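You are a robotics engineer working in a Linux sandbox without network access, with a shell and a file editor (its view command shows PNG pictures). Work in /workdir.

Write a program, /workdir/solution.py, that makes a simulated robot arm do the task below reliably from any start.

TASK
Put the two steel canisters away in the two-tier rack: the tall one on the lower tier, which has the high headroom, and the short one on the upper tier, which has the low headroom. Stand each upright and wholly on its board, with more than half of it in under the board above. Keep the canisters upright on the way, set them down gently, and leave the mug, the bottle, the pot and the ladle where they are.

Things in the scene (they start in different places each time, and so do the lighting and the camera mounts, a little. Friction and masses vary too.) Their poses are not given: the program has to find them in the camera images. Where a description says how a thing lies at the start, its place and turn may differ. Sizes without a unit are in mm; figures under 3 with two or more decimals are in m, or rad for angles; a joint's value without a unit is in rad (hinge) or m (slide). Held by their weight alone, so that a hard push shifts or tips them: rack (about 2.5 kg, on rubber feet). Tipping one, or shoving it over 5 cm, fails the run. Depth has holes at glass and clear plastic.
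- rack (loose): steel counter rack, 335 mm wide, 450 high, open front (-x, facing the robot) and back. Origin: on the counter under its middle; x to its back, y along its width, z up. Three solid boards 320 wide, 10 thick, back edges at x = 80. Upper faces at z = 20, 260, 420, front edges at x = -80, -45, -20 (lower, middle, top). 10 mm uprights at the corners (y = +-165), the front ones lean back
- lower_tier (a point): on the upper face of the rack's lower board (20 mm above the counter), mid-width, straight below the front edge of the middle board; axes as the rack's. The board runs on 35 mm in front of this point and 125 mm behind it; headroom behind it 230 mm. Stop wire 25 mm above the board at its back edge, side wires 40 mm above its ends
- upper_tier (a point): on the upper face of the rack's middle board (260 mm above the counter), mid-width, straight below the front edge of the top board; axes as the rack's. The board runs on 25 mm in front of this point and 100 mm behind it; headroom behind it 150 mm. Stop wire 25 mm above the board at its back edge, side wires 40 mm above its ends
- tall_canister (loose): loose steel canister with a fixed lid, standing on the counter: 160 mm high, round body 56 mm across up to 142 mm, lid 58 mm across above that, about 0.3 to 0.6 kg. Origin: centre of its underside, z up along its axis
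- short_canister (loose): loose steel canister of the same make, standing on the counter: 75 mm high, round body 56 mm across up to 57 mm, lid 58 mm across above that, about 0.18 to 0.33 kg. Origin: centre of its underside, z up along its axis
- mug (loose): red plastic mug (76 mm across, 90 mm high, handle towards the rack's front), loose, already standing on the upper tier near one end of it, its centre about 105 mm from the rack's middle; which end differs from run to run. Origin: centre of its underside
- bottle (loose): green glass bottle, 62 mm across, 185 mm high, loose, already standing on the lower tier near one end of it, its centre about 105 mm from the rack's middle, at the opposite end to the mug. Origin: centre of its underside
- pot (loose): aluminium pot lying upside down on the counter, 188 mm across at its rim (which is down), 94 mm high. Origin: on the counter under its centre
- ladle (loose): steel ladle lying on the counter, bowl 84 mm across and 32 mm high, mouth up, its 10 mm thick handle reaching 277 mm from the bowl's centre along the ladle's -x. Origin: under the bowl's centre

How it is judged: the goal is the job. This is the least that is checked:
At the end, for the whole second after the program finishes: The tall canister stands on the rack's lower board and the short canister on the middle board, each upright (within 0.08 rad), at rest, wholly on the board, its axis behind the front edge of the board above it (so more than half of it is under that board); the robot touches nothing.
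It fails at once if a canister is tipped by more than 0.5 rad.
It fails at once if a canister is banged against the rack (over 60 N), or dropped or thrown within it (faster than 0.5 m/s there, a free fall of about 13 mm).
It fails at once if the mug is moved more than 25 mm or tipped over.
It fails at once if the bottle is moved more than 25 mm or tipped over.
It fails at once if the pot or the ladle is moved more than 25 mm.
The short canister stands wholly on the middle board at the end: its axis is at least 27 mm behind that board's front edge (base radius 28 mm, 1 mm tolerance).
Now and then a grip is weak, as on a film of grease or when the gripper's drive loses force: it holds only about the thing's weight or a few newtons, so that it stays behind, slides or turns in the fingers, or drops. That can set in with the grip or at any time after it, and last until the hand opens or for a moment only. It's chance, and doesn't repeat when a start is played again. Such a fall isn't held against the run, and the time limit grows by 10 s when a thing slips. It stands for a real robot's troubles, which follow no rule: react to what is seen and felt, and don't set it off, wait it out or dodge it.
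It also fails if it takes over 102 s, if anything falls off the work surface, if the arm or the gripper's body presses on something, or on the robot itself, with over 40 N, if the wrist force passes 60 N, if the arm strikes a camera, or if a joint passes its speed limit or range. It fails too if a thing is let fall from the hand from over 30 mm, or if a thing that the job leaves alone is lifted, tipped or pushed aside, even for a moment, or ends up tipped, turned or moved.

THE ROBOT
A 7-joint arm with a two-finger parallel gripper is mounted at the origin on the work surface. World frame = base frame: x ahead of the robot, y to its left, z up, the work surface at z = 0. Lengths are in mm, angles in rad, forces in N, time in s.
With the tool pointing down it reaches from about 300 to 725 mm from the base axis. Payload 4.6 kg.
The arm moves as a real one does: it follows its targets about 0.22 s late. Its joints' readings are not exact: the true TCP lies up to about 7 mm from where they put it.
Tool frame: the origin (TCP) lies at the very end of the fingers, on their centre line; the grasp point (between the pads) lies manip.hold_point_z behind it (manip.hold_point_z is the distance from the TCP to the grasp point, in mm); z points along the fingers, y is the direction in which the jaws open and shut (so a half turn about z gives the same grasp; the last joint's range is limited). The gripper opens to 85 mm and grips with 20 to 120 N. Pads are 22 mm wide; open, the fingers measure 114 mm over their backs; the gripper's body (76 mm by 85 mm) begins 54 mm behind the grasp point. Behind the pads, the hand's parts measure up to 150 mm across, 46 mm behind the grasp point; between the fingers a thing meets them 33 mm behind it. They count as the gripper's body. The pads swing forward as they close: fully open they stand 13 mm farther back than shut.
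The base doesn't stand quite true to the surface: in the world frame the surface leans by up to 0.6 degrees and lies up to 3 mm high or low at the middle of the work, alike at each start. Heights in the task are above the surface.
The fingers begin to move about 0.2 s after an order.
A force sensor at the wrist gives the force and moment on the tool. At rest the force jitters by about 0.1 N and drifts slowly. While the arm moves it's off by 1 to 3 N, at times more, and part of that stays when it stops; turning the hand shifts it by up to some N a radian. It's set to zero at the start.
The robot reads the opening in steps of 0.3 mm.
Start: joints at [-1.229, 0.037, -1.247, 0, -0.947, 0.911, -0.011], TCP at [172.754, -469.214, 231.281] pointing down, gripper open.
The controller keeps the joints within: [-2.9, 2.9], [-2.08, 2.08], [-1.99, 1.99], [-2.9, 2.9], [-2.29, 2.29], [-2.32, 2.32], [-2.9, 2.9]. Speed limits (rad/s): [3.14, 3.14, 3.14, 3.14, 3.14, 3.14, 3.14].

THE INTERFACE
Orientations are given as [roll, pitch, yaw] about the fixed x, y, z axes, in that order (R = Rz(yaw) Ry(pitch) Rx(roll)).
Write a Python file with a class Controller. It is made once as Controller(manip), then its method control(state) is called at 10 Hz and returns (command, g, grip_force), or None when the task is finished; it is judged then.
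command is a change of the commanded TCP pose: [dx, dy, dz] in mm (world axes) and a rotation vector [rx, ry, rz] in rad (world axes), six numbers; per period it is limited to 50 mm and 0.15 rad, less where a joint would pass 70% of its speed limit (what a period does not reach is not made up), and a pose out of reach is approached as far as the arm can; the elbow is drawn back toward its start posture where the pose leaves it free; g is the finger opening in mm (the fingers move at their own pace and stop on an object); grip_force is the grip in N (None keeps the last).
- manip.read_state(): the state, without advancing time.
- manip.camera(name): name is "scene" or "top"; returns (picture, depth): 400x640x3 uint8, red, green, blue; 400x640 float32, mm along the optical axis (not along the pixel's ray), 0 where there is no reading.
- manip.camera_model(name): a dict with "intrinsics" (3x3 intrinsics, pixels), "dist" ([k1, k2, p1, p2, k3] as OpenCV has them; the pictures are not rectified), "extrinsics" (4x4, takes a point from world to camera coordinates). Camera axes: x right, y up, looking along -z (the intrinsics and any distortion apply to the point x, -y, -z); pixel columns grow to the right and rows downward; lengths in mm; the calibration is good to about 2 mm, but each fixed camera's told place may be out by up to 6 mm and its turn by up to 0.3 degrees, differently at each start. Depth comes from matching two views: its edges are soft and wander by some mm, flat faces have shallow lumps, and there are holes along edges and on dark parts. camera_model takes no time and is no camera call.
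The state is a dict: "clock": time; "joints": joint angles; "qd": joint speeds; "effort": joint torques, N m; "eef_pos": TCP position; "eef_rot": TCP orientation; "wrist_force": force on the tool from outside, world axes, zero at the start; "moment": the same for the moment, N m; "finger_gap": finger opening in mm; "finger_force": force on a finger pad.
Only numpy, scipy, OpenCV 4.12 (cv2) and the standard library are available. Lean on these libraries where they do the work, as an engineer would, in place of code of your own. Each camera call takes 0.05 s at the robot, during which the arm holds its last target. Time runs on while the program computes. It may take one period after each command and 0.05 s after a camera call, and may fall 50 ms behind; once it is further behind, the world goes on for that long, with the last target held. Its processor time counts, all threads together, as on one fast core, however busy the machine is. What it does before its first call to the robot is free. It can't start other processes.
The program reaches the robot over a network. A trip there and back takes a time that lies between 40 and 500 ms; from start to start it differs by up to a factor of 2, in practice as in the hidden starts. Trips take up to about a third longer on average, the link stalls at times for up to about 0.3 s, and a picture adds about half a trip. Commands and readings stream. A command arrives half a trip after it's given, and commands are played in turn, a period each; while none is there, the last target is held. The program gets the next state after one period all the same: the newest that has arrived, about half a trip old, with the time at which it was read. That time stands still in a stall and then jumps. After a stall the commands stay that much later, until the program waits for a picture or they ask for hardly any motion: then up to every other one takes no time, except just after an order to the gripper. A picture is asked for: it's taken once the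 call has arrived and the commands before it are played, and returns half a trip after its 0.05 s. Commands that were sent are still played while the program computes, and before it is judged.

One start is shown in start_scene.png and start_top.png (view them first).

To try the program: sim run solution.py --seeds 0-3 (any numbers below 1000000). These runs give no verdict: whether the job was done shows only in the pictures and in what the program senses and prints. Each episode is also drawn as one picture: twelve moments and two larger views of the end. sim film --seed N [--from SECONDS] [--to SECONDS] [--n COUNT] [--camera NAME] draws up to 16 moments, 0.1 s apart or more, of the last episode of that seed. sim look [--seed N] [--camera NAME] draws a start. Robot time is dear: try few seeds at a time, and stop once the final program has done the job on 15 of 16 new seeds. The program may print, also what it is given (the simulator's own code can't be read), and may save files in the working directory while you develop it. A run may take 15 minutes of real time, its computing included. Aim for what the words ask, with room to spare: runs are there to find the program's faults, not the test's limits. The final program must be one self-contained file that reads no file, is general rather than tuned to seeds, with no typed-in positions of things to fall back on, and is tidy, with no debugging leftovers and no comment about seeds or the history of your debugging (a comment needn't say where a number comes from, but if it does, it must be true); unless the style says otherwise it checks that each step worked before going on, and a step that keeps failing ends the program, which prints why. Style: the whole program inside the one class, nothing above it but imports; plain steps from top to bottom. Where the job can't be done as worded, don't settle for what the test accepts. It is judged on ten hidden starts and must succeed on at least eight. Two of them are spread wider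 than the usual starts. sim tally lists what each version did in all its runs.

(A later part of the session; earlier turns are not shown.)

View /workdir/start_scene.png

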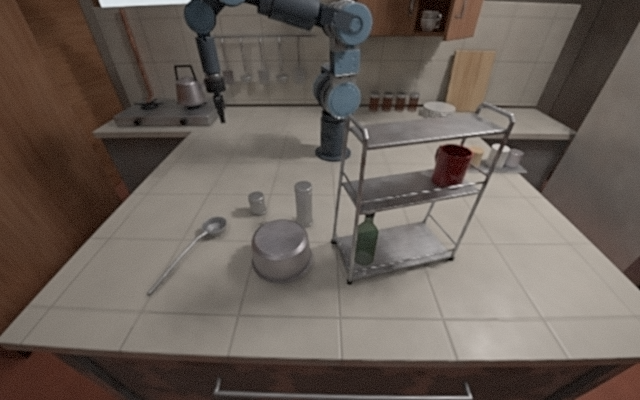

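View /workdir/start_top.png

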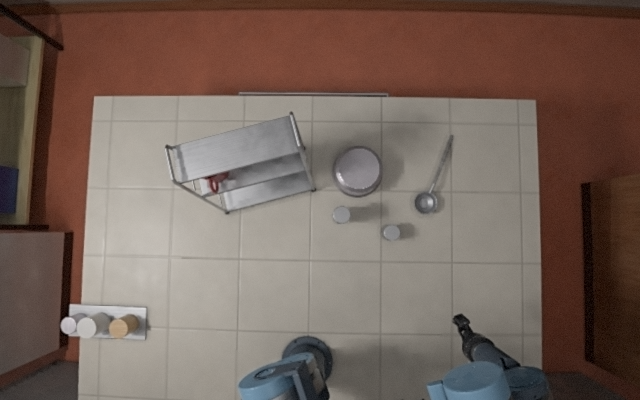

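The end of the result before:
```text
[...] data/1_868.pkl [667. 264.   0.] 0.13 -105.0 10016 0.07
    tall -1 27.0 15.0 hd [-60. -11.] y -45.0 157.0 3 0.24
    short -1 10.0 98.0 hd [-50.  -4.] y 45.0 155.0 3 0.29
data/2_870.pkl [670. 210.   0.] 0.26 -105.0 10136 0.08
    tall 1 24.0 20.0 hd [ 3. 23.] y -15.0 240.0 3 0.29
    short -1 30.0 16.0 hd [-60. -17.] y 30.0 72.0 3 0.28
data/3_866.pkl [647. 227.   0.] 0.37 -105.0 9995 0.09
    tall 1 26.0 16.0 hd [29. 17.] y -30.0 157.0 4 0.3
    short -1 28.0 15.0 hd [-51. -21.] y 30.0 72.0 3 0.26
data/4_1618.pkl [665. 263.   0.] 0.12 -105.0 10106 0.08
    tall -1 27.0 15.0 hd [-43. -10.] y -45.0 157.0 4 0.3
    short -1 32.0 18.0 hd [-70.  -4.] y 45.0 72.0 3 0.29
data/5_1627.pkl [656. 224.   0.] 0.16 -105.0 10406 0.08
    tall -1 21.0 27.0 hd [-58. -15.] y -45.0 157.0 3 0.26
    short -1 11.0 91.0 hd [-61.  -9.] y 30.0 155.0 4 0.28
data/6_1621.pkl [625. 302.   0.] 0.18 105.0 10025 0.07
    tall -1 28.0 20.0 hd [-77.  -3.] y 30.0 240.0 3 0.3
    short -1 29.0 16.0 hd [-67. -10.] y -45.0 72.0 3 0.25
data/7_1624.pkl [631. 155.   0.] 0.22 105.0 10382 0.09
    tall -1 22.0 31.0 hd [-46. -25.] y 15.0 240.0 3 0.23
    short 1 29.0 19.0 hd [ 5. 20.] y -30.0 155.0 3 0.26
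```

```bash
cd /workdir; cat solution.py devtail.py > dev.py; sim run dev.py --seeds 0-1
```

```text
seed 0: ran (61.42 s, 0.68 s of it while the program computed)
  peaks (forces smoothed over 0.04 s; joint_speed as a share of its limit): {'wrist_N': 14.86, 'joint_speed': 0.69}
  printed:
    0.7 found(rack) [-245. -224.    0.] [-274. -415.    0.] mug -105.0
    0.7 plan tall -1 room 24.59 hd -1.28 y -45.0 z 157.0 3 cpu 0.31
    6.5 hand [ 1.69 -2.13  0.23] [  1.69  -2.13 -10.71]
    10.8 held [-0.73 -0.03 -1.52] gap 54.2 63.38 [ 0.76 -2.12 -7.88]
    13.7 held [ 2.88 -2.76 -2.01] gap 54.2 63.37 [-0.84 -1.59 -7.82]
    17.9 touch 0.97 [-3.54 -0.94  1.12]
    29.4 found(rack) [-10. -47.  20.] [-273. -415.    0.] mug -105.0
    29.4 plan short -1 room 30.04 hd -1.42 y 30.0 z 72.0 3 cpu 0.25
    34.4 hand [-4.36  2.05 -0.46] [  0.21  -2.85 -13.17]
    38.7 held [-0.87  1.38 -0.92] gap 54.2 63.23 [ 1.09 -2.25 -5.92]
    49.1 held [ 6.38 -4.26 -3.99] gap 54.2 63.25 [-1.23 -1.6  -5.95]
    54.1 touch 0.63 [-3.68 -2.17  3.12]
    59.9 found(rack) [-10. -47.  20.] [ 17.  32. 260.] mug -105.0
    Both canisters stand in the rack.
    /workdir/log/r_670_128.pkl
    qmax [1.23 0.77 1.99 1.17 2.15 1.09 2.19]
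seed 1: ran (34.67 s, 0.42 s of it while the program computed)
  peaks (forces smoothed over 0.04 s; joint_speed as a share of its limit): {'wrist_N': 11.74, 'joint_speed': 0.46}
  printed:
    0.9 found(rack) [-299. -322.    0.] [-207. -174.    0.] mug -105.0
    0.9 plan tall 1 room 25.87 hd 0.5 y -30.0 z 157.0 4 cpu 0.31
    6.5 hand [-6.91  9.9  -7.55] [ -6.91   9.9  -10.19]
    11.2 held [ 0.38  2.17 -0.38] gap 54.74 63.2 [-2.51  2.92 -4.15]
    15.9 held [-5.14 -1.75  0.3 ] gap 54.74 63.24 [-2.89  2.47 -4.33]
    20.1 touch 1.76 [-3.5   2.64  0.5 ]
    Stopped at 33.1 s: cannot see the tall canister standing upright
    /workdir/log/r_648_226.pkl
    qmax [1.44 0.61 1.98 1.15 1.82 0.91 2.19]
seed 0 drawn, picture: /workdir/pics/film_12_0.png
seed 1 drawn, picture: /workdir/pics/film_12_1.png
2 run
```

View /workdir/pics/film_12_0.png

View /workdir/pics/film_12_1.png

```bash
cd /workdir; cat > tr.py <<'E'
import pickle,sys,numpy as np
np.set_printoptions(suppress=True,linewidth=170)
log,pics,_=pickle.load(open(sys.argv[1],'rb'));a,b=map(float,sys.argv[2:4]);k=int(sys.argv[4]) if len(sys.argv)>4 else 1
for s,c,ph,p in log[::k]:
    if a<=s['clock']<=b and c: print('%.2f'%s['clock'],ph,s['eef_pos'].round(1),'cmd',p[:3].round(1),c[1],c[2],'F',s['wrist_force'].round(1),s['moment'].round(2),round(s['finger_gap'],1),round(s['finger_force'],1),abs(s['qd']).max().round(2))
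E
python3 tr.py log/r_670_128.pkl 7.5 11;python3 tr.py log/r_670_128.pkl 15.5 21; python3 tr.py log/r_670_128.pkl 21 56 5
```

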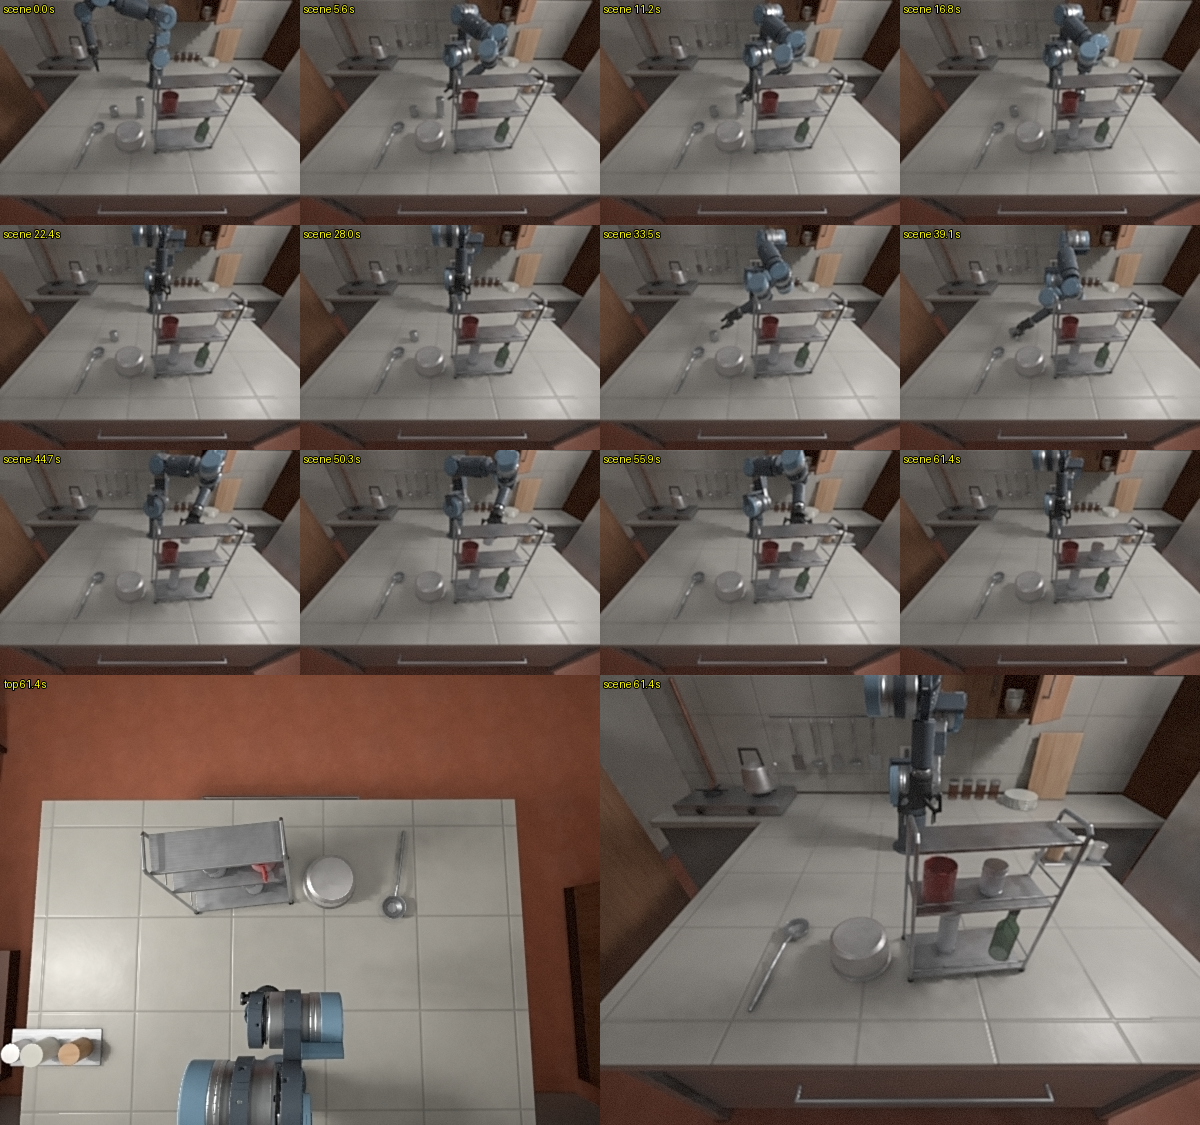

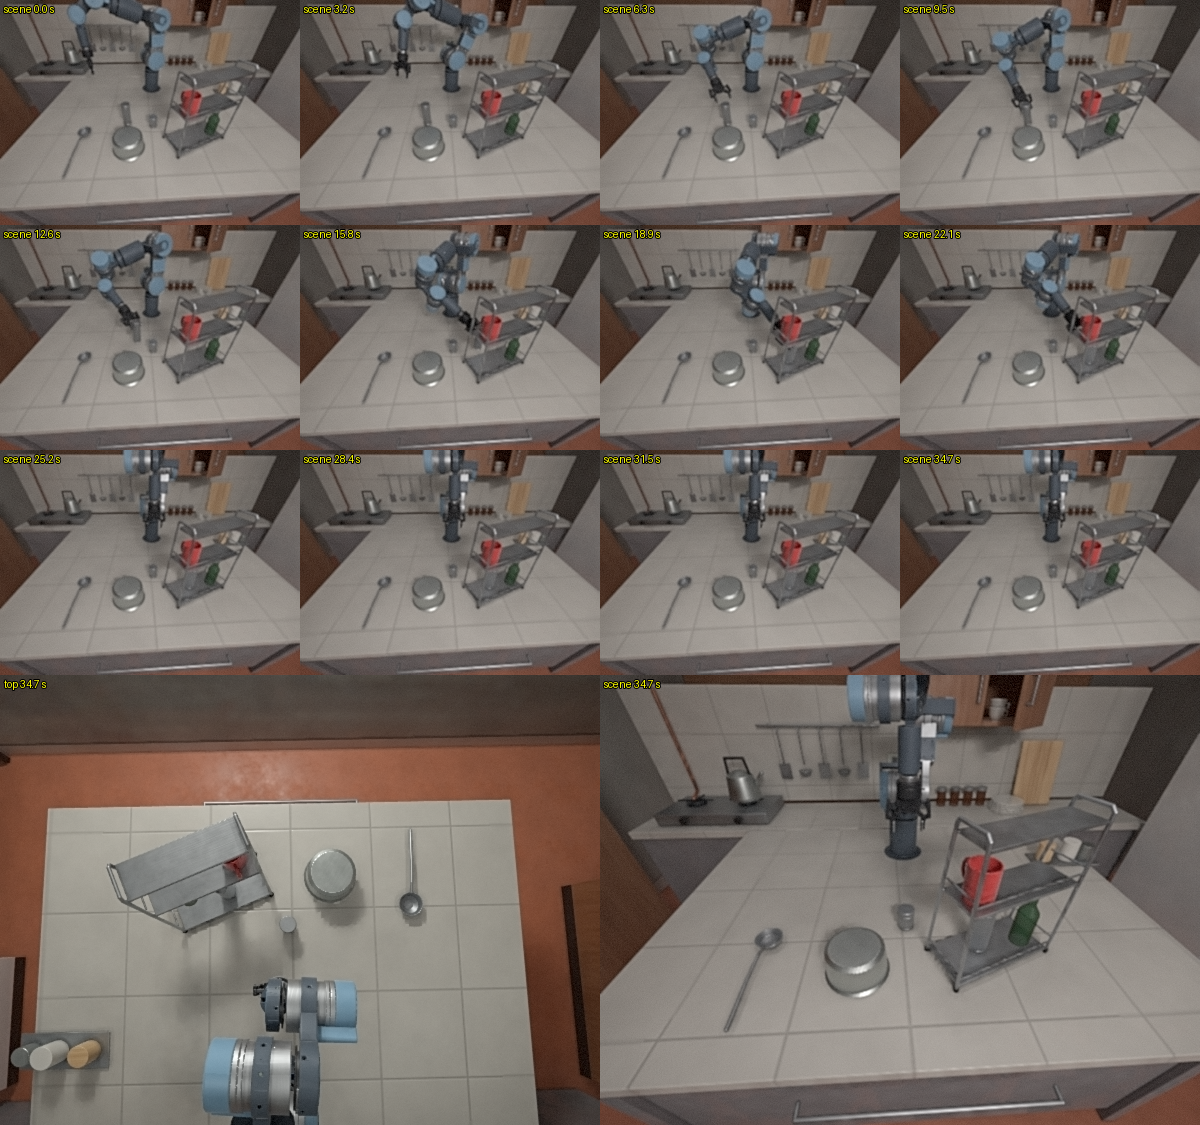

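```text
7.51 pick [443.7 -94.7 146.6] cmd [ 450.7 -117.2  127.9] 85.0 60.0 F [ 0.6 -1.5 -3.1] [ 0.6   0.2  -0.02] 84.9 0.0 0.13
7.61 pick [445.1 -99.7 143.2] cmd [ 451.7 -120.4  125.7] 85.0 60.0 F [ 0.8 -1.9 -3.3] [ 0.59  0.19 -0.01] 84.9 0.0 0.17
7.72 pick [ 447.2 -106.8  138.4] cmd [ 452.  -121.5  125. ] 85.0 60.0 F [ 0.3 -1.7 -3.3] [ 0.6   0.2  -0.02] 84.9 0.0 0.21
7.83 pick [ 449.1 -113.4  133.9] cmd [ 452.  -121.5  125. ] 85.0 60.0 F [ 1.  -1.7 -3.3] [ 0.6   0.19 -0.03] 84.9 0.0 0.22
7.91 pick [ 450.6 -118.8  130.3] cmd [ 452.  -121.5  125. ] 85.0 60.0 F [ 0.7 -1.4 -2.7] [ 0.59  0.19 -0.01] 84.9 0.0 0.22
8.03 pick [ 452.5 -125.4  125.8] cmd [ 452.  -121.5  125. ] 85.0 60.0 F [ 0.9 -2.2 -3.5] [ 0.6   0.19 -0.01] 84.9 0.0 0.18
8.10 pick [ 453.5 -128.7  123.5] cmd [ 452.  -121.5  125. ] 85.0 60.0 F [ 1.1 -1.9 -2.9] [ 0.61  0.19 -0.01] 84.9 0.0 0.14
8.22 pick [ 454.5 -131.9  121.2] cmd [ 452.  -121.5  125. ] 85.0 60.0 F [ 0.6 -2.1 -2.9] [ 0.6   0.19 -0.01] 84.9 0.0 0.07
8.29 pick [ 454.8 -133.   120.5] cmd [ 452.  -121.5  125. ] 85.0 60.0 F [ 1.  -2.1 -3.3] [ 0.59  0.19 -0.02] 84.9 0.0 0.04
8.42 pick [ 455.  -133.7  119.9] cmd [ 452.  -121.5  125. ] 0.0 60.0 F [ 0.8 -2.1 -3. ] [ 0.59  0.2  -0.02] 84.9 0.0 0.01
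8.49 pick [ 455.1 -133.8  119.8] cmd [ 452.  -121.5  125. ] 0.0 60.0 F [ 0.9 -2.1 -3.1] [ 0.61  0.2  -0.02] 84.9 0.0 0.01
8.61 pick [ 455.2 -134.   119.7] cmd [ 452.  -121.5  125. ] 0.0 60.0 F [ 0.7 -2.1 -3. ] [ 0.61  0.21 -0.02] 84.9 0.0 0.0
8.72 pick [ 455.2 -134.   119.6] cmd [ 452.  -121.5  125. ] 0.0 60.0 F [ 0.8 -2.1 -2.9] [ 0.59  0.19 -0.01] 84.9 0.0 0.0
8.81 pick [ 455.1 -134.1  119.6] cmd [ 452.  -121.5  125. ] 0.0 60.0 F [ 0.8 -2.1 -2.9] [ 0.59  0.18 -0.02] 84.9 0.0 0.0
8.93 pick [ 455.1 -134.1  119.6] cmd [ 452.  -121.5  125. ] 0.0 60.0 F [ 0.8 -2.2 -2.9] [ 0.6   0.19 -0.01] 81.7 0.0 0.0
9.03 pick [ 455.1 -134.1  119.6] cmd [ 452.  -121.5  125. ] 0.0 60.0 F [ 0.9 -2.1 -3. ] [ 0.59  0.19 -0.02] 68.1 0.0 0.0
9.09 pick [ 455.2 -134.1  119.6] cmd [ 452.  -121.5  125. ] 0.0 60.0 F [ 0.7 -0.1 -1. ] [ 0.58 -0.1   0.36] 58.5 1.5 0.02
9.22 pick [ 455.2 -134.4  119.9] cmd [ 452.  -121.5  125. ] 0.0 60.0 F [ 1.  -2.5 -3.2] [0.63 0.26 0.  ] 54.2 63.3 0.0
9.32 pick [ 455.2 -134.4  119.9] cmd [ 452.  -121.5  125. ] 0.0 60.0 F [ 1.  -2.4 -3.6] [ 0.63  0.25 -0.  ] 54.2 63.3 0.0
9.43 pick [ 455.2 -134.4  119.9] cmd [ 452.  -121.5  127.3] 0.0 60.0 F [ 1.  -2.3 -3.4] [ 0.64  0.25 -0.  ] 54.2 63.3 0.0
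9.52 pick [ 455.2 -134.4  119.9] cmd [ 452.  -121.5  133.3] 0.0 60.0 F [ 1.  -2.5 -3.4] [ 0.63  0.27 -0.01] 54.2 63.3 0.0
9.62 pick [ 455.2 -134.4  120. ] cmd [ 452.  -121.5  140.7] 0.0 60.0 F [ 1.  -2.4 -3.4] [ 0.63  0.26 -0.01] 54.2 63.3 0.0
9.71 pick [ 455.2 -134.4  119.9] cmd [ 452.  -121.5  146.7] 0.0 60.0 F [ 1.1 -2.2 -3.5] [ 0.64  0.26 -0.  ] 54.2 63.3 0.0
9.82 pick [ 455.2 -134.4  119.9] cmd [ 452.  -121.5  149. ] 0.0 60.0 F [ 1.  -2.3 -3.5] [ 0.63  0.27 -0.01] 54.2 63.3 0.0
9.91 pick [ 455.2 -134.4  120.4] cmd [ 452.  -121.5  149. ] 0.0 60.0 F [ 0.8 -1.9 -8.3] [1.34 0.38 0.01] 54.2 63.4 0.05
10.03 pick [ 455.  -134.6  124.2] cmd [ 452.  -121.5  149. ] 0.0 60.0 F [ 0.7 -1.4 -9.1] [ 1.33  0.41 -0.01] 54.2 63.4 0.09
10.09 pick [ 454.9 -134.7  128. ] cmd [ 452.  -121.5  149. ] 0.0 60.0 F [ 1.  -2.1 -7.9] [ 1.3   0.41 -0.03] 54.2 63.4 0.11
10.22 pick [ 455.  -134.5  135.8] cmd [ 452.  -121.5  149. ] 0.0 60.0 F [ 0.2 -1.6 -7.4] [ 1.27  0.4  -0.03] 54.2 63.4 0.09
10.32 pick [ 455.  -134.3  139.6] cmd [ 452.  -121.5  149. ] 0.0 60.0 F [ 0.7 -2.4 -7.7] [ 1.28  0.39 -0.04] 54.2 63.4 0.06
10.43 carry [ 455.1 -134.3  141.9] cmd [ 451.8 -121.   157. ] 0.0 60.0 F [ 1.1 -2.1 -7.7] [ 1.29  0.39 -0.02] 54.2 63.4 0.02
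10.95 carry [ 455.2 -134.3  143.6] cmd [ 452.7 -119.3  157. ] 0.0 60.0 F [ 0.8 -2.  -7.9] [ 1.3   0.4  -0.01] 54.2 63.4 0.0
15.50 down [658.4  79.5 154.4] cmd [660.6  81.9 151. ] 0.0 25.0 F [-1.4 -2.1 -7.4] [ 0.36  1.35 -0.04] 54.2 63.4 0.25
15.58 down [663.2  80.4 154. ] cmd [660.6  81.9 150. ] 0.0 25.0 F [-1.7 -2.3 -7.9] [ 0.36  1.36 -0.04] 54.2 63.4 0.18
15.71 down [667.8  81.2 153.7] cmd [660.6  81.9 150. ] 0.0 25.0 F [-1.4 -1.6 -7.3] [ 0.32  1.35 -0.04] 54.2 63.4 0.09
15.81 down [669.5  81.6 153.3] cmd [660.6  81.9 150. ] 0.0 25.0 F [-2.1 -2.2 -7.5] [ 0.3   1.36 -0.06] 54.2 63.4 0.08
15.87 down [670.2  82.2 152.5] cmd [660.6  81.9 150. ] 0.0 25.0 F [-1.9 -1.3 -7.8] [ 0.31  1.37 -0.04] 54.2 63.4 0.08
15.98 down [670.9  82.3 150.7] cmd [660.6  81.9 150. ] 0.0 25.0 F [-1.9 -1.4 -7.7] [ 0.31  1.37 -0.05] 54.2 63.4 0.09
16.09 down [671.2  81.7 149.3] cmd [660.6  81.9 150. ] 0.0 25.0 F [-1.9 -1.7 -7.6] [ 0.31  1.37 -0.05] 54.2 63.4 0.06
16.20 down [671.3  81.9 148.3] cmd [660.6  81.9 149.6] 0.0 25.0 F [-1.9 -1.8 -7.9] [ 0.3   1.38 -0.04] 54.2 63.4 0.03
16.30 down [671.1  82.  147.7] cmd [660.6  81.9 149.2] 0.0 25.0 F [-1.9 -1.9 -7.8] [ 0.31  1.38 -0.04] 54.2 63.4 0.01
16.39 down [671.   82.  147.4] cmd [660.6  81.9 148.8] 0.0 25.0 F [-2.1 -1.8 -7.5] [ 0.31  1.37 -0.05] 54.2 63.4 0.0
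16.48 down [670.9  82.1 147.3] cmd [660.6  81.9 148.4] 0.0 25.0 F [-1.9 -1.8 -7.7] [ 0.31  1.38 -0.05] 54.2 63.4 0.0
16.58 down [670.9  82.1 147.2] cmd [660.6  81.9 148. ] 0.0 25.0 F [-2.  -1.6 -7.5] [ 0.31  1.37 -0.06] 54.2 63.4 0.0
16.71 down [670.9  82.1 146.9] cmd [660.6  81.9 147.6] 0.0 25.0 F [-1.9 -1.5 -7.5] [ 0.32  1.37 -0.04] 54.2 63.4 0.01
16.81 down [670.8  82.1 146.6] cmd [660.6  81.9 147.2] 0.0 25.0 F [-2.2 -1.4 -7.7] [ 0.31  1.37 -0.05] 54.2 63.4 0.02
16.90 down [670.8  82.  146.3] cmd [660.6  81.9 146.8] 0.0 25.0 F [-1.7 -1.5 -7.6] [ 0.31  1.37 -0.04] 54.2 63.4 0.02
16.98 down [670.8  82.  146. ] cmd [660.6  81.9 146.5] 0.0 25.0 F [-2.1 -1.7 -7.6] [ 0.31  1.38 -0.03] 54.2 63.4 0.02
17.08 down [670.8  82.  145.6] cmd [660.6  81.9 146.1] 0.0 25.0 F [-1.8 -1.8 -7.4] [ 0.31  1.37 -0.05] 54.2 63.4 0.02
17.20 down [670.8  82.1 145.2] cmd [660.6  81.9 145.7] 0.0 25.0 F [-1.8 -1.9 -7.6] [ 0.31  1.38 -0.05] 54.2 63.4 0.02
17.30 down [670.8  82.  144.8] cmd [660.6  81.9 145.3] 0.0 25.0 F [-2.2 -1.9 -7.7] [ 0.31  1.37 -0.05] 54.2 63.4 0.02
17.41 down [670.8  82.1 144.3] cmd [660.6  81.9 144.9] 0.0 25.0 F [-1.8 -1.7 -7.8] [ 0.31  1.37 -0.05] 54.2 63.4 0.02
17.46 down [670.8  82.1 144.1] cmd [660.6  81.9 144.5] 0.0 25.0 F [-2.  -1.6 -7.8] [ 0.31  1.37 -0.06] 54.2 63.4 0.02
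17.60 down [670.8  82.1 143.6] cmd [660.6  81.9 144.1] 0.0 25.0 F [-2.  -1.9 -8. ] [ 0.3   1.38 -0.06] 54.2 63.4 0.02
17.68 down [670.8  82.1 143.3] cmd [660.6  81.9 143.7] 0.0 25.0 F [-2.3 -1.6 -7.8] [ 0.31  1.38 -0.04] 54.2 63.4 0.02
17.79 down [670.9  82.  143.1] cmd [660.7  81.8 146. ] 0.0 25.0 F [-2.7 -1.5 -4. ] [ 0.15  0.88 -0.04] 54.2 63.7 0.02
17.89 rel [671.  82. 143.] cmd [660.7  81.8 146. ] 85.0 25.0 F [-3.5 -0.9  1.1] [-0.07  0.25 -0.05] 54.2 64.0 0.02
18.01 rel [671.2  82.  142.9] cmd [660.7  81.8 146. ] 85.0 25.0 F [-4.4 -1.   6.7] [-0.29 -0.43 -0.05] 54.2 64.4 0.02
18.10 rel [671.3  82.  142.9] cmd [660.7  81.8 146. ] 85.0 25.0 F [-4.9 -0.9  9.8] [-0.43 -0.85 -0.06] 54.2 64.6 0.02
18.21 rel [671.4  82.  142.9] cmd [660.7  81.8 146. ] 85.0 25.0 F [-5.3 -0.6 10.6] [-0.43 -0.96 -0.04] 54.2 64.7 0.02
18.30 rel [671.4  82.  142.9] cmd [660.7  81.8 146. ] 85.0 25.0 F [-3.2 -0.8  2.9] [-0.03  0.    0.04] 54.2 64.2 0.02
18.38 rel [671.2  82.  142.9] cmd [660.7  81.8 146. ] 85.0 25.0 F [-3.2 -0.2  2.9] [ 0.01 -0.07  0.09] 54.2 64.2 0.02
18.47 rel [670.9  81.9 142.5] cmd [660.7  81.8 146. ] 85.0 25.0 F [-1.8 -1.8 -3.2] [ 0.12  0.67 -0.05] 62.5 0.0 0.02
18.61 rel [670.7  81.9 142.4] cmd [660.7  81.8 146. ] 85.0 25.0 F [-2.1 -1.8 -2.9] [ 0.13  0.68 -0.04] 81.7 0.0 0.01
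18.68 rel [670.8  82.  142.6] cmd [655.3  83.3 149.6] 85.0 25.0 F [-2.  -1.6 -2.9] [ 0.12  0.67 -0.04] 84.9 0.0 0.0
18.80 rel [670.8  82.1 142.8] cmd [641.1  86.9 159.1] 85.0 25.0 F [-2.  -1.6 -3.3] [ 0.13  0.68 -0.05] 84.9 0.0 0.0
18.89 rel [670.8  82.2 142.9] cmd [623.5  91.5 170.9] 85.0 25.0 F [-1.8 -1.6 -2.9] [ 0.12  0.68 -0.06] 84.9 0.0 0.0
18.98 rel [670.9  82.2 143. ] cmd [609.3  95.1 180.4] 85.0 25.0 F [-2.2 -1.9 -3.1] [ 0.12  0.67 -0.06] 84.9 0.0 0.0
19.08 rel [670.8  82.2 143.1] cmd [603.8  96.5 184.1] 85.0 25.0 F [-2.  -1.6 -3.3] [ 0.13  0.68 -0.04] 84.9 0.0 0.01
19.20 rel [669.   82.7 145. ] cmd [595.1  95.6 184.1] 85.0 25.0 F [-1.6 -2.1 -3.2] [ 0.13  0.67 -0.05] 84.9 0.0 0.21
19.29 rel [663.3  84.5 149.8] cmd [573.9  93.3 184.1] 85.0 25.0 F [-1.8 -2.1 -3.7] [ 0.13  0.66 -0.05] 84.9 0.0 0.47
19.41 rel [649.6  87.8 159.6] cmd [552.8  91.  184.1] 85.0 25.0 F [-1.9 -1.9 -3.9] [ 0.13  0.67 -0.04] 84.9 0.0 0.67
19.50 rel [636.8  90.7 168.2] cmd [544.   90.  184.1] 85.0 25.0 F [-2.1 -1.5 -2.8] [ 0.13  0.68 -0.06] 84.9 0.0 0.62
19.58 rel [627.1  93.  174.4] cmd [544.   90.  190.4] 85.0 25.0 F [-1.7 -1.7 -3. ] [ 0.11  0.67 -0.06] 84.9 0.0 0.47
19.71 rel [615.2  96.2 179.3] cmd [544.   90.  206.8] 85.0 25.0 F [-1.5 -1.6 -3.2] [ 0.14  0.67 -0.02] 84.9 0.0 0.75
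19.79 rel [604.1  96.2 179.8] cmd [544.   90.  227.2] 85.0 25.0 F [-1.8 -1.1 -3.2] [ 0.13  0.65 -0.02] 84.9 0.0 1.28
19.90 rel [585.4  92.4 179.8] cmd [544.   90.  243.7] 85.0 25.0 F [-3.4 -2.1 -3.2] [ 0.13  0.68 -0.05] 84.9 0.0 1.66
19.99 rel [571.2  88.7 181.1] cmd [544.  90. 250.] 85.0 25.0 F [-2.  -2.  -3.3] [ 0.13  0.72 -0.07] 84.9 0.0 1.31
20.11 rel [560.7  87.6 184.9] cmd [542.5  89.4 250.2] 85.0 25.0 F [-1.9 -2.6 -4. ] [ 0.15  0.75 -0.08] 84.9 0.0 0.62
20.17 rel [558.5  88.4 189.6] cmd [537.9  87.3 250.6] 85.0 25.0 F [-1.9 -2.1 -3.3] [ 0.14  0.7  -0.05] 84.9 0.0 0.47
20.30 rel [556.   89.5 206.7] cmd [530.4  84.  251.3] 85.0 25.0 F [-1.9 -1.4 -3.1] [ 0.14  0.7  -0.05] 84.9 0.0 0.64
20.40 rel [555.1  89.6 222.3] cmd [520.2  79.5 252.3] 85.0 25.0 F [-2.1 -1.6 -2.5] [ 0.12  0.66 -0.05] 84.9 0.0 0.62
20.49 rel [554.7  89.8 234.2] cmd [507.6  74.  253.6] 85.0 25.0 F [-2.7 -1.8 -2.8] [ 0.11  0.64 -0.06] 84.9 0.0 0.45
20.56 rel [554.6  90.2 240. ] cmd [493.   67.5 255. ] 85.0 25.0 F [-1.8 -1.4 -2.9] [ 0.12  0.64 -0.03] 84.9 0.0 0.36
20.70 rel [552.2  88.6 246.2] cmd [476.9  60.4 256.6] 85.0 25.0 F [-1.4 -1.4 -3.6] [ 0.13  0.66 -0.01] 84.9 0.0 0.54
20.79 rel [547.7  85.8 247.5] cmd [459.7  52.8 258.3] 85.0 25.0 F [-2.  -1.8 -3.1] [ 0.14  0.65 -0.01] 84.9 0.0 0.8
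20.88 rel [541.5  82.  247.7] cmd [442.  45. 260.] 85.0 25.0 F [-1.5 -1.9 -3. ] [ 0.11  0.65 -0.03] 84.9 0.0 1.06
20.99 rel [529.8  75.5 246.9] cmd [424.3  37.2 261.7] 85.0 25.0 F [-2.4 -2.1 -2.8] [ 0.1   0.61 -0.01] 84.9 0.0 1.38
21.41 rel [462.8  49.1 244.8] cmd [363.9  10.5 267.7] 85.0 25.0 F [-3.6 -0.1 -1.6] [ 0.03  0.5  -0.02] 84.9 0.0 1.39
21.91 rel [374.3  19.8 253.1] cmd [340.   0. 270.] 85.0 25.0 F [-4.4 -2.   0.7] [-0.05  0.27  0.02] 84.9 0.0 0.9
22.38 rel [334.3   4.3 257.8] cmd [340.   0. 270.] 85.0 25.0 F [-4.5 -1.6  0.2] [-0.05  0.15  0.04] 84.9 0.0 0.34
22.90 rel [331.8   3.1 257.8] cmd [340.   0. 270.] 85.0 25.0 F [-4.6 -2.   0. ] [-0.06  0.15  0.05] 84.9 0.0 0.22
23.40 rel [331.8   3.  257.7] cmd [340.   0. 270.] 85.0 25.0 F [-4.6 -2.   0.2] [-0.07  0.15  0.05] 84.9 0.0 0.18
23.88 rel [331.8   3.  257.7] cmd [340.   0. 270.] 85.0 25.0 F [-4.6 -1.9 -0. ] [-0.07  0.14  0.03] 84.9 0.0 0.15
24.37 rel [331.8   3.  257.8] cmd [340.   0. 270.] 85.0 25.0 F [-4.7 -1.7  0.1] [-0.06  0.14  0.03] 84.9 0.0 0.13
24.89 rel [331.8   3.  257.8] cmd [340.   0. 270.] 85.0 25.0 F [-4.6 -1.8 -0. ] [-0.07  0.14  0.05] 84.9 0.0 0.1
25.36 rel [331.8   3.  257.8] cmd [340.   0. 270.] 85.0 25.0 F [-4.6 -1.9 -0.1] [-0.07  0.15  0.04] 84.9 0.0 0.09
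25.88 rel [331.8   3.  257.8] cmd [340.   0. 270.] 85.0 25.0 F [-4.8 -1.7  0.4] [-0.06  0.15  0.04] 84.9 0.0 0.07
26.40 rel [331.8   3.  257.8] cmd [340.   0. 270.] 85.0 25.0 F [-4.8 -1.9  0.2] [-0.05  0.17  0.04] 84.9 0.0 0.06
26.88 rel [331.8   2.9 257.8] cmd [340.   0. 270.] 85.0 25.0 F [-4.7 -2.   0.2] [-0.06  0.15  0.04] 84.9 0.0 0.05
27.36 rel [331.8   2.9 257.8] cmd [340.   0. 270.] 85.0 25.0 F [-4.8 -1.9  0.1] [-0.06  0.16  0.03] 84.9 0.0 0.04
27.91 rel [331.8   2.9 257.8] cmd [340.   0. 270.] 85.0 25.0 F [-4.7 -2.1  0. ] [-0.07  0.15  0.04] 84.9 0.0 0.03
28.40 pick [331.8   3.  257.8] cmd [340.3  -0.8 269.9] 85.0 25.0 F [-4.8 -2.   0.1] [-0.07  0.15  0.04] 84.9 0.0 0.03
30.05 pick [331.8   2.8 257.7] cmd [349.7 -26.1 268. ] 85.0 25.0 F [-4.5 -1.6 -0. ] [-0.05  0.14  0.04] 84.9 0.0 0.03
30.58 pick [339.6 -13.8 256.3] cmd [369.9 -80.7 263.7] 85.0 25.0 F [-4.4 -2.  -0.4] [-0.03  0.19  0.03] 84.9 0.0 0.14
31.09 pick [359.5 -57.3 252.8] cmd [ 395.1 -148.9  258.4] 85.0 25.0 F [-3.4 -1.2 -0.7] [0.01 0.25 0.01] 84.9 0.0 0.6
31.57 pick [ 384.6 -123.2  247.7] cmd [ 418.2 -211.1  253.5] 85.0 25.0 F [-2.1 -0.6 -1. ] [ 0.2   0.31 -0.02] 84.9 0.0 1.21
32.10 pick [ 411.8 -200.6  245.7] cmd [ 432.4 -249.6  250.5] 85.0 25.0 F [-0.7 -0.8 -2.6] [ 0.44  0.27 -0.03] 84.9 0.0 1.03
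32.58 pick [ 428.3 -249.1  245.7] cmd [ 434.9 -256.3  217.6] 85.0 25.0 F [ 1.  -1.5 -2.8] [ 0.57  0.13 -0.  ] 84.9 0.0 0.47
33.09 pick [ 433.8 -266.9  239.3] cmd [ 434.9 -256.3   78.1] 85.0 25.0 F [ 1.3 -1.8 -1.8] [0.55 0.1  0.01] 84.9 0.0 0.26
33.59 pick [ 434.8 -266.4  104.9] cmd [ 434.9 -256.3   78.1] 85.0 25.0 F [ 1.7 -2.5 -3.7] [ 0.67  0.1  -0.  ] 84.9 0.0 0.58
34.52 pick [ 433.  -266.3   73.9] cmd [ 434.5 -264.    72.3] 85.0 25.0 F [ 1.2 -2.3 -2.7] [ 0.62  0.1  -0.01] 84.9 0.0 0.0
35.02 pick [ 435.2 -272.7   70.1] cmd [ 438.3 -283.3   60. ] 85.0 25.0 F [ 1.3 -2.3 -3.8] [0.62 0.1  0.01] 84.9 0.0 0.11
35.52 pick [ 440.1 -291.4   58.6] cmd [ 442.8 -312.6   40.7] 85.0 25.0 F [ 1.1 -2.3 -2.7] [0.61 0.09 0.01] 84.9 0.0 0.14
36.01 pick [ 444.6 -320.4   39.4] cmd [ 442.9 -313.7   40. ] 85.0 25.0 F [ 1.3 -2.4 -2.9] [0.61 0.09 0.01] 84.9 0.0 0.09
36.51 pick [ 445.3 -325.3   35.9] cmd [ 442.9 -313.7   40. ] 0.0 60.0 F [ 1.2 -2.3 -3. ] [0.62 0.09 0.01] 84.9 0.0 0.0
37.01 pick [ 445.3 -325.6   36.1] cmd [ 442.9 -313.7   40. ] 0.0 60.0 F [ 0.9 -2.2 -2.1] [ 0.49  0.08 -0.07] 54.2 63.4 0.0
37.49 pick [ 445.3 -325.6   36.1] cmd [ 442.9 -313.7   61.7] 0.0 60.0 F [ 0.6 -2.5 -2.2] [ 0.49  0.08 -0.07] 54.2 63.4 0.0
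38.00 pick [ 445.1 -325.6   51.1] cmd [ 442.9 -313.7   64. ] 0.0 60.0 F [ 1.5 -2.  -5.8] [ 1.03  0.16 -0.  ] 54.2 63.2 0.12
38.94 carry [ 445.2 -325.7   59.7] cmd [ 444.5 -310.9   72. ] 0.0 60.0 F [ 1.5 -2.1 -6.1] [ 1.06  0.17 -0.  ] 54.2 63.2 0.0
39.43 carry [ 446.3 -324.4   67.4] cmd [ 452.3 -272.9   72. ] 0.0 60.0 F [ 1.  -2.7 -5.6] [ 1.04  0.16 -0.  ] 54.2 63.2 0.06
39.93 carry [ 454.3 -292.8   68.3] cmd [ 467.4 -199.8   72. ] 0.0 60.0 F [ 1.3 -2.5 -5.3] [ 1.03  0.23 -0.01] 54.2 63.2 0.27
40.44 carry [ 469.8 -226.2   68.4] cmd [ 486.9 -105.2   72. ] 0.0 60.0 F [ 0.8 -2.3 -6. ] [ 0.99  0.36 -0.03] 54.2 63.2 0.4
40.94 carry [ 490.6 -134.4   68.8] cmd [507.1  -6.8  72. ] 0.0 60.0 F [-0.1 -2.  -5.8] [ 0.91  0.57 -0.04] 54.2 63.2 0.42
41.44 carry [512.4 -34.7  68.8] cmd [524.3  76.8  72. ] 0.0 60.0 F [-0. -2. -7.] [ 0.79  0.74 -0.04] 54.2 63.2 0.32
41.94 carry [533.   55.1  70. ] cmd [535.3 130.1  72. ] 0.0 60.0 F [-0.7 -2.1 -5.8] [ 0.66  0.88 -0.05] 54.2 63.2 0.19
42.42 carry [545.9 114.7  70.5] cmd [538.2 144.   73.6] 0.0 60.0 F [-1.1 -1.6 -5.7] [ 0.54  0.96 -0.04] 54.2 63.2 0.08
42.93 carry [550.8 138.2  71.1] cmd [538.2 144.  126.4] 0.0 60.0 F [-1.5 -1.4 -6.3] [ 0.5   1.   -0.07] 54.2 63.2 0.04
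43.44 carry [551.5 140.  112. ] cmd [538.2 144.  221.5] 0.0 60.0 F [-1.1 -1.8 -6.5] [ 0.51  1.01 -0.04] 54.2 63.2 0.36
43.88 carry [552.1 139.4 188.6] cmd [538.2 144.  297.5] 0.0 60.0 F [-0.5 -2.3 -5.5] [ 0.49  0.98 -0.05] 54.2 63.2 0.47
44.45 carry [552.  137.7 285.1] cmd [538.2 144.  312. ] 0.0 60.0 F [-1.7 -0.1 -6. ] [ 0.47  0.98 -0.04] 54.2 63.2 0.31
44.92 carry [552.4 137.7 310.2] cmd [538.2 144.  312. ] 0.0 60.0 F [-1.2 -1.2 -5.8] [ 0.5   0.97 -0.04] 54.2 63.3 0.17
45.44 carry [552.3 137.5 310.6] cmd [538.2 144.  312. ] 0.0 60.0 F [-1.3 -1.6 -6. ] [ 0.5   0.98 -0.05] 54.2 63.3 0.14
45.93 carry [552.3 137.5 310.6] cmd [538.2 144.  312. ] 0.0 60.0 F [-1.3 -1.2 -5.8] [ 0.48  0.98 -0.05] 54.2 63.3 0.11
46.45 carry [552.3 137.5 310.6] cmd [538.2 144.  312. ] 0.0 60.0 F [-1.3 -1.6 -5.8] [ 0.49  0.98 -0.06] 54.2 63.3 0.08
46.91 carry [552.3 137.5 310.6] cmd [538.2 144.  312. ] 0.0 60.0 F [-1.3 -1.4 -5.9] [ 0.49  0.98 -0.05] 54.2 63.3 0.06
47.42 carry [552.3 137.5 310.6] cmd [538.2 144.  312. ] 0.0 60.0 F [-1.3 -1.8 -5.9] [ 0.49  0.98 -0.06] 54.2 63.3 0.05
47.95 carry [552.3 137.5 310.6] cmd [538.2 144.  312. ] 0.0 60.0 F [-1.3 -1.5 -6. ] [ 0.49  0.98 -0.06] 54.2 63.3 0.04
48.44 carry [552.3 137.5 310.6] cmd [538.2 144.  312. ] 0.0 60.0 F [-1.3 -1.5 -5.7] [ 0.49  0.98 -0.07] 54.2 63.3 0.03
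49.35 carry [552.3 137.5 310.6] cmd [542.4 144.4 312. ] 0.0 60.0 F [-1.4 -1.3 -6. ] [ 0.48  0.99 -0.06] 54.2 63.3 0.0
49.88 carry [549.3 141.8 314.7] cmd [584. 149. 312.] 0.0 60.0 F [-1.7 -1.5 -5.3] [ 0.47  1.   -0.07] 54.2 63.3 0.08
50.38 carry [585.5 147.4 314.3] cmd [642.6 155.3 312. ] 0.0 60.0 F [-1.1 -1.7 -6.1] [ 0.39  1.05 -0.05] 54.2 63.2 0.32
50.87 carry [641.5 155.2 313. ] cmd [676.3 159.  312. ] 0.0 60.0 F [-2.7 -0.5 -5.5] [ 0.25  1.08 -0.02] 54.2 63.2 0.36
51.37 down [679.7 160.6 313.4] cmd [677.3 159.1 305. ] 0.0 25.0 F [-1.6 -2.1 -5.7] [ 0.13  1.1  -0.04] 54.2 63.2 0.2
51.87 down [686.6 162.3 308.8] cmd [677.3 159.1 305. ] 0.0 25.0 F [-2.4 -1.9 -5.9] [ 0.12  1.13 -0.04] 54.2 63.2 0.04
52.37 down [686.7 161.9 307.1] cmd [677.3 159.1 303.8] 0.0 25.0 F [-2.3 -1.9 -6. ] [ 0.11  1.12 -0.03] 54.2 63.2 0.03
52.89 down [686.7 161.9 306.2] cmd [677.3 159.1 301.8] 0.0 25.0 F [-2.3 -1.8 -5.4] [ 0.12  1.1  -0.04] 54.2 63.2 0.02
53.37 down [686.7 161.9 304.4] cmd [677.3 159.1 299.9] 0.0 25.0 F [-2.2 -1.7 -5.6] [ 0.11  1.12 -0.03] 54.2 63.2 0.02
53.86 down [686.8 162.  302.8] cmd [677.3 159.1 297.9] 0.0 25.0 F [-2.6 -2.  -3.3] [ 0.01  0.73 -0.08] 54.2 63.4 0.02
54.37 rel [687.4 162.3 302.6] cmd [677.6 159.3 300.6] 85.0 25.0 F [-4.3 -2.4  7.7] [-0.58 -0.76 -0.24] 54.2 64.1 0.01
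54.85 rel [686.9 161.9 302.6] cmd [672.  160.1 304.3] 85.0 25.0 F [-2.3 -2.1 -2.9] [ 0.05  0.68 -0.04] 84.9 0.0 0.01
55.38 rel [685.  162.4 304.4] cmd [613.9 167.2 338.7] 85.0 25.0 F [-1.4 -1.7 -3.1] [ 0.05  0.69 -0.03] 84.9 0.0 0.13
55.88 rel [631.3 170.  338.4] cmd [536.6 158.8 338.7] 85.0 25.0 F [-2.  -1.4 -3.1] [ 0.04  0.67 -0.04] 84.9 0.0 0.24
```

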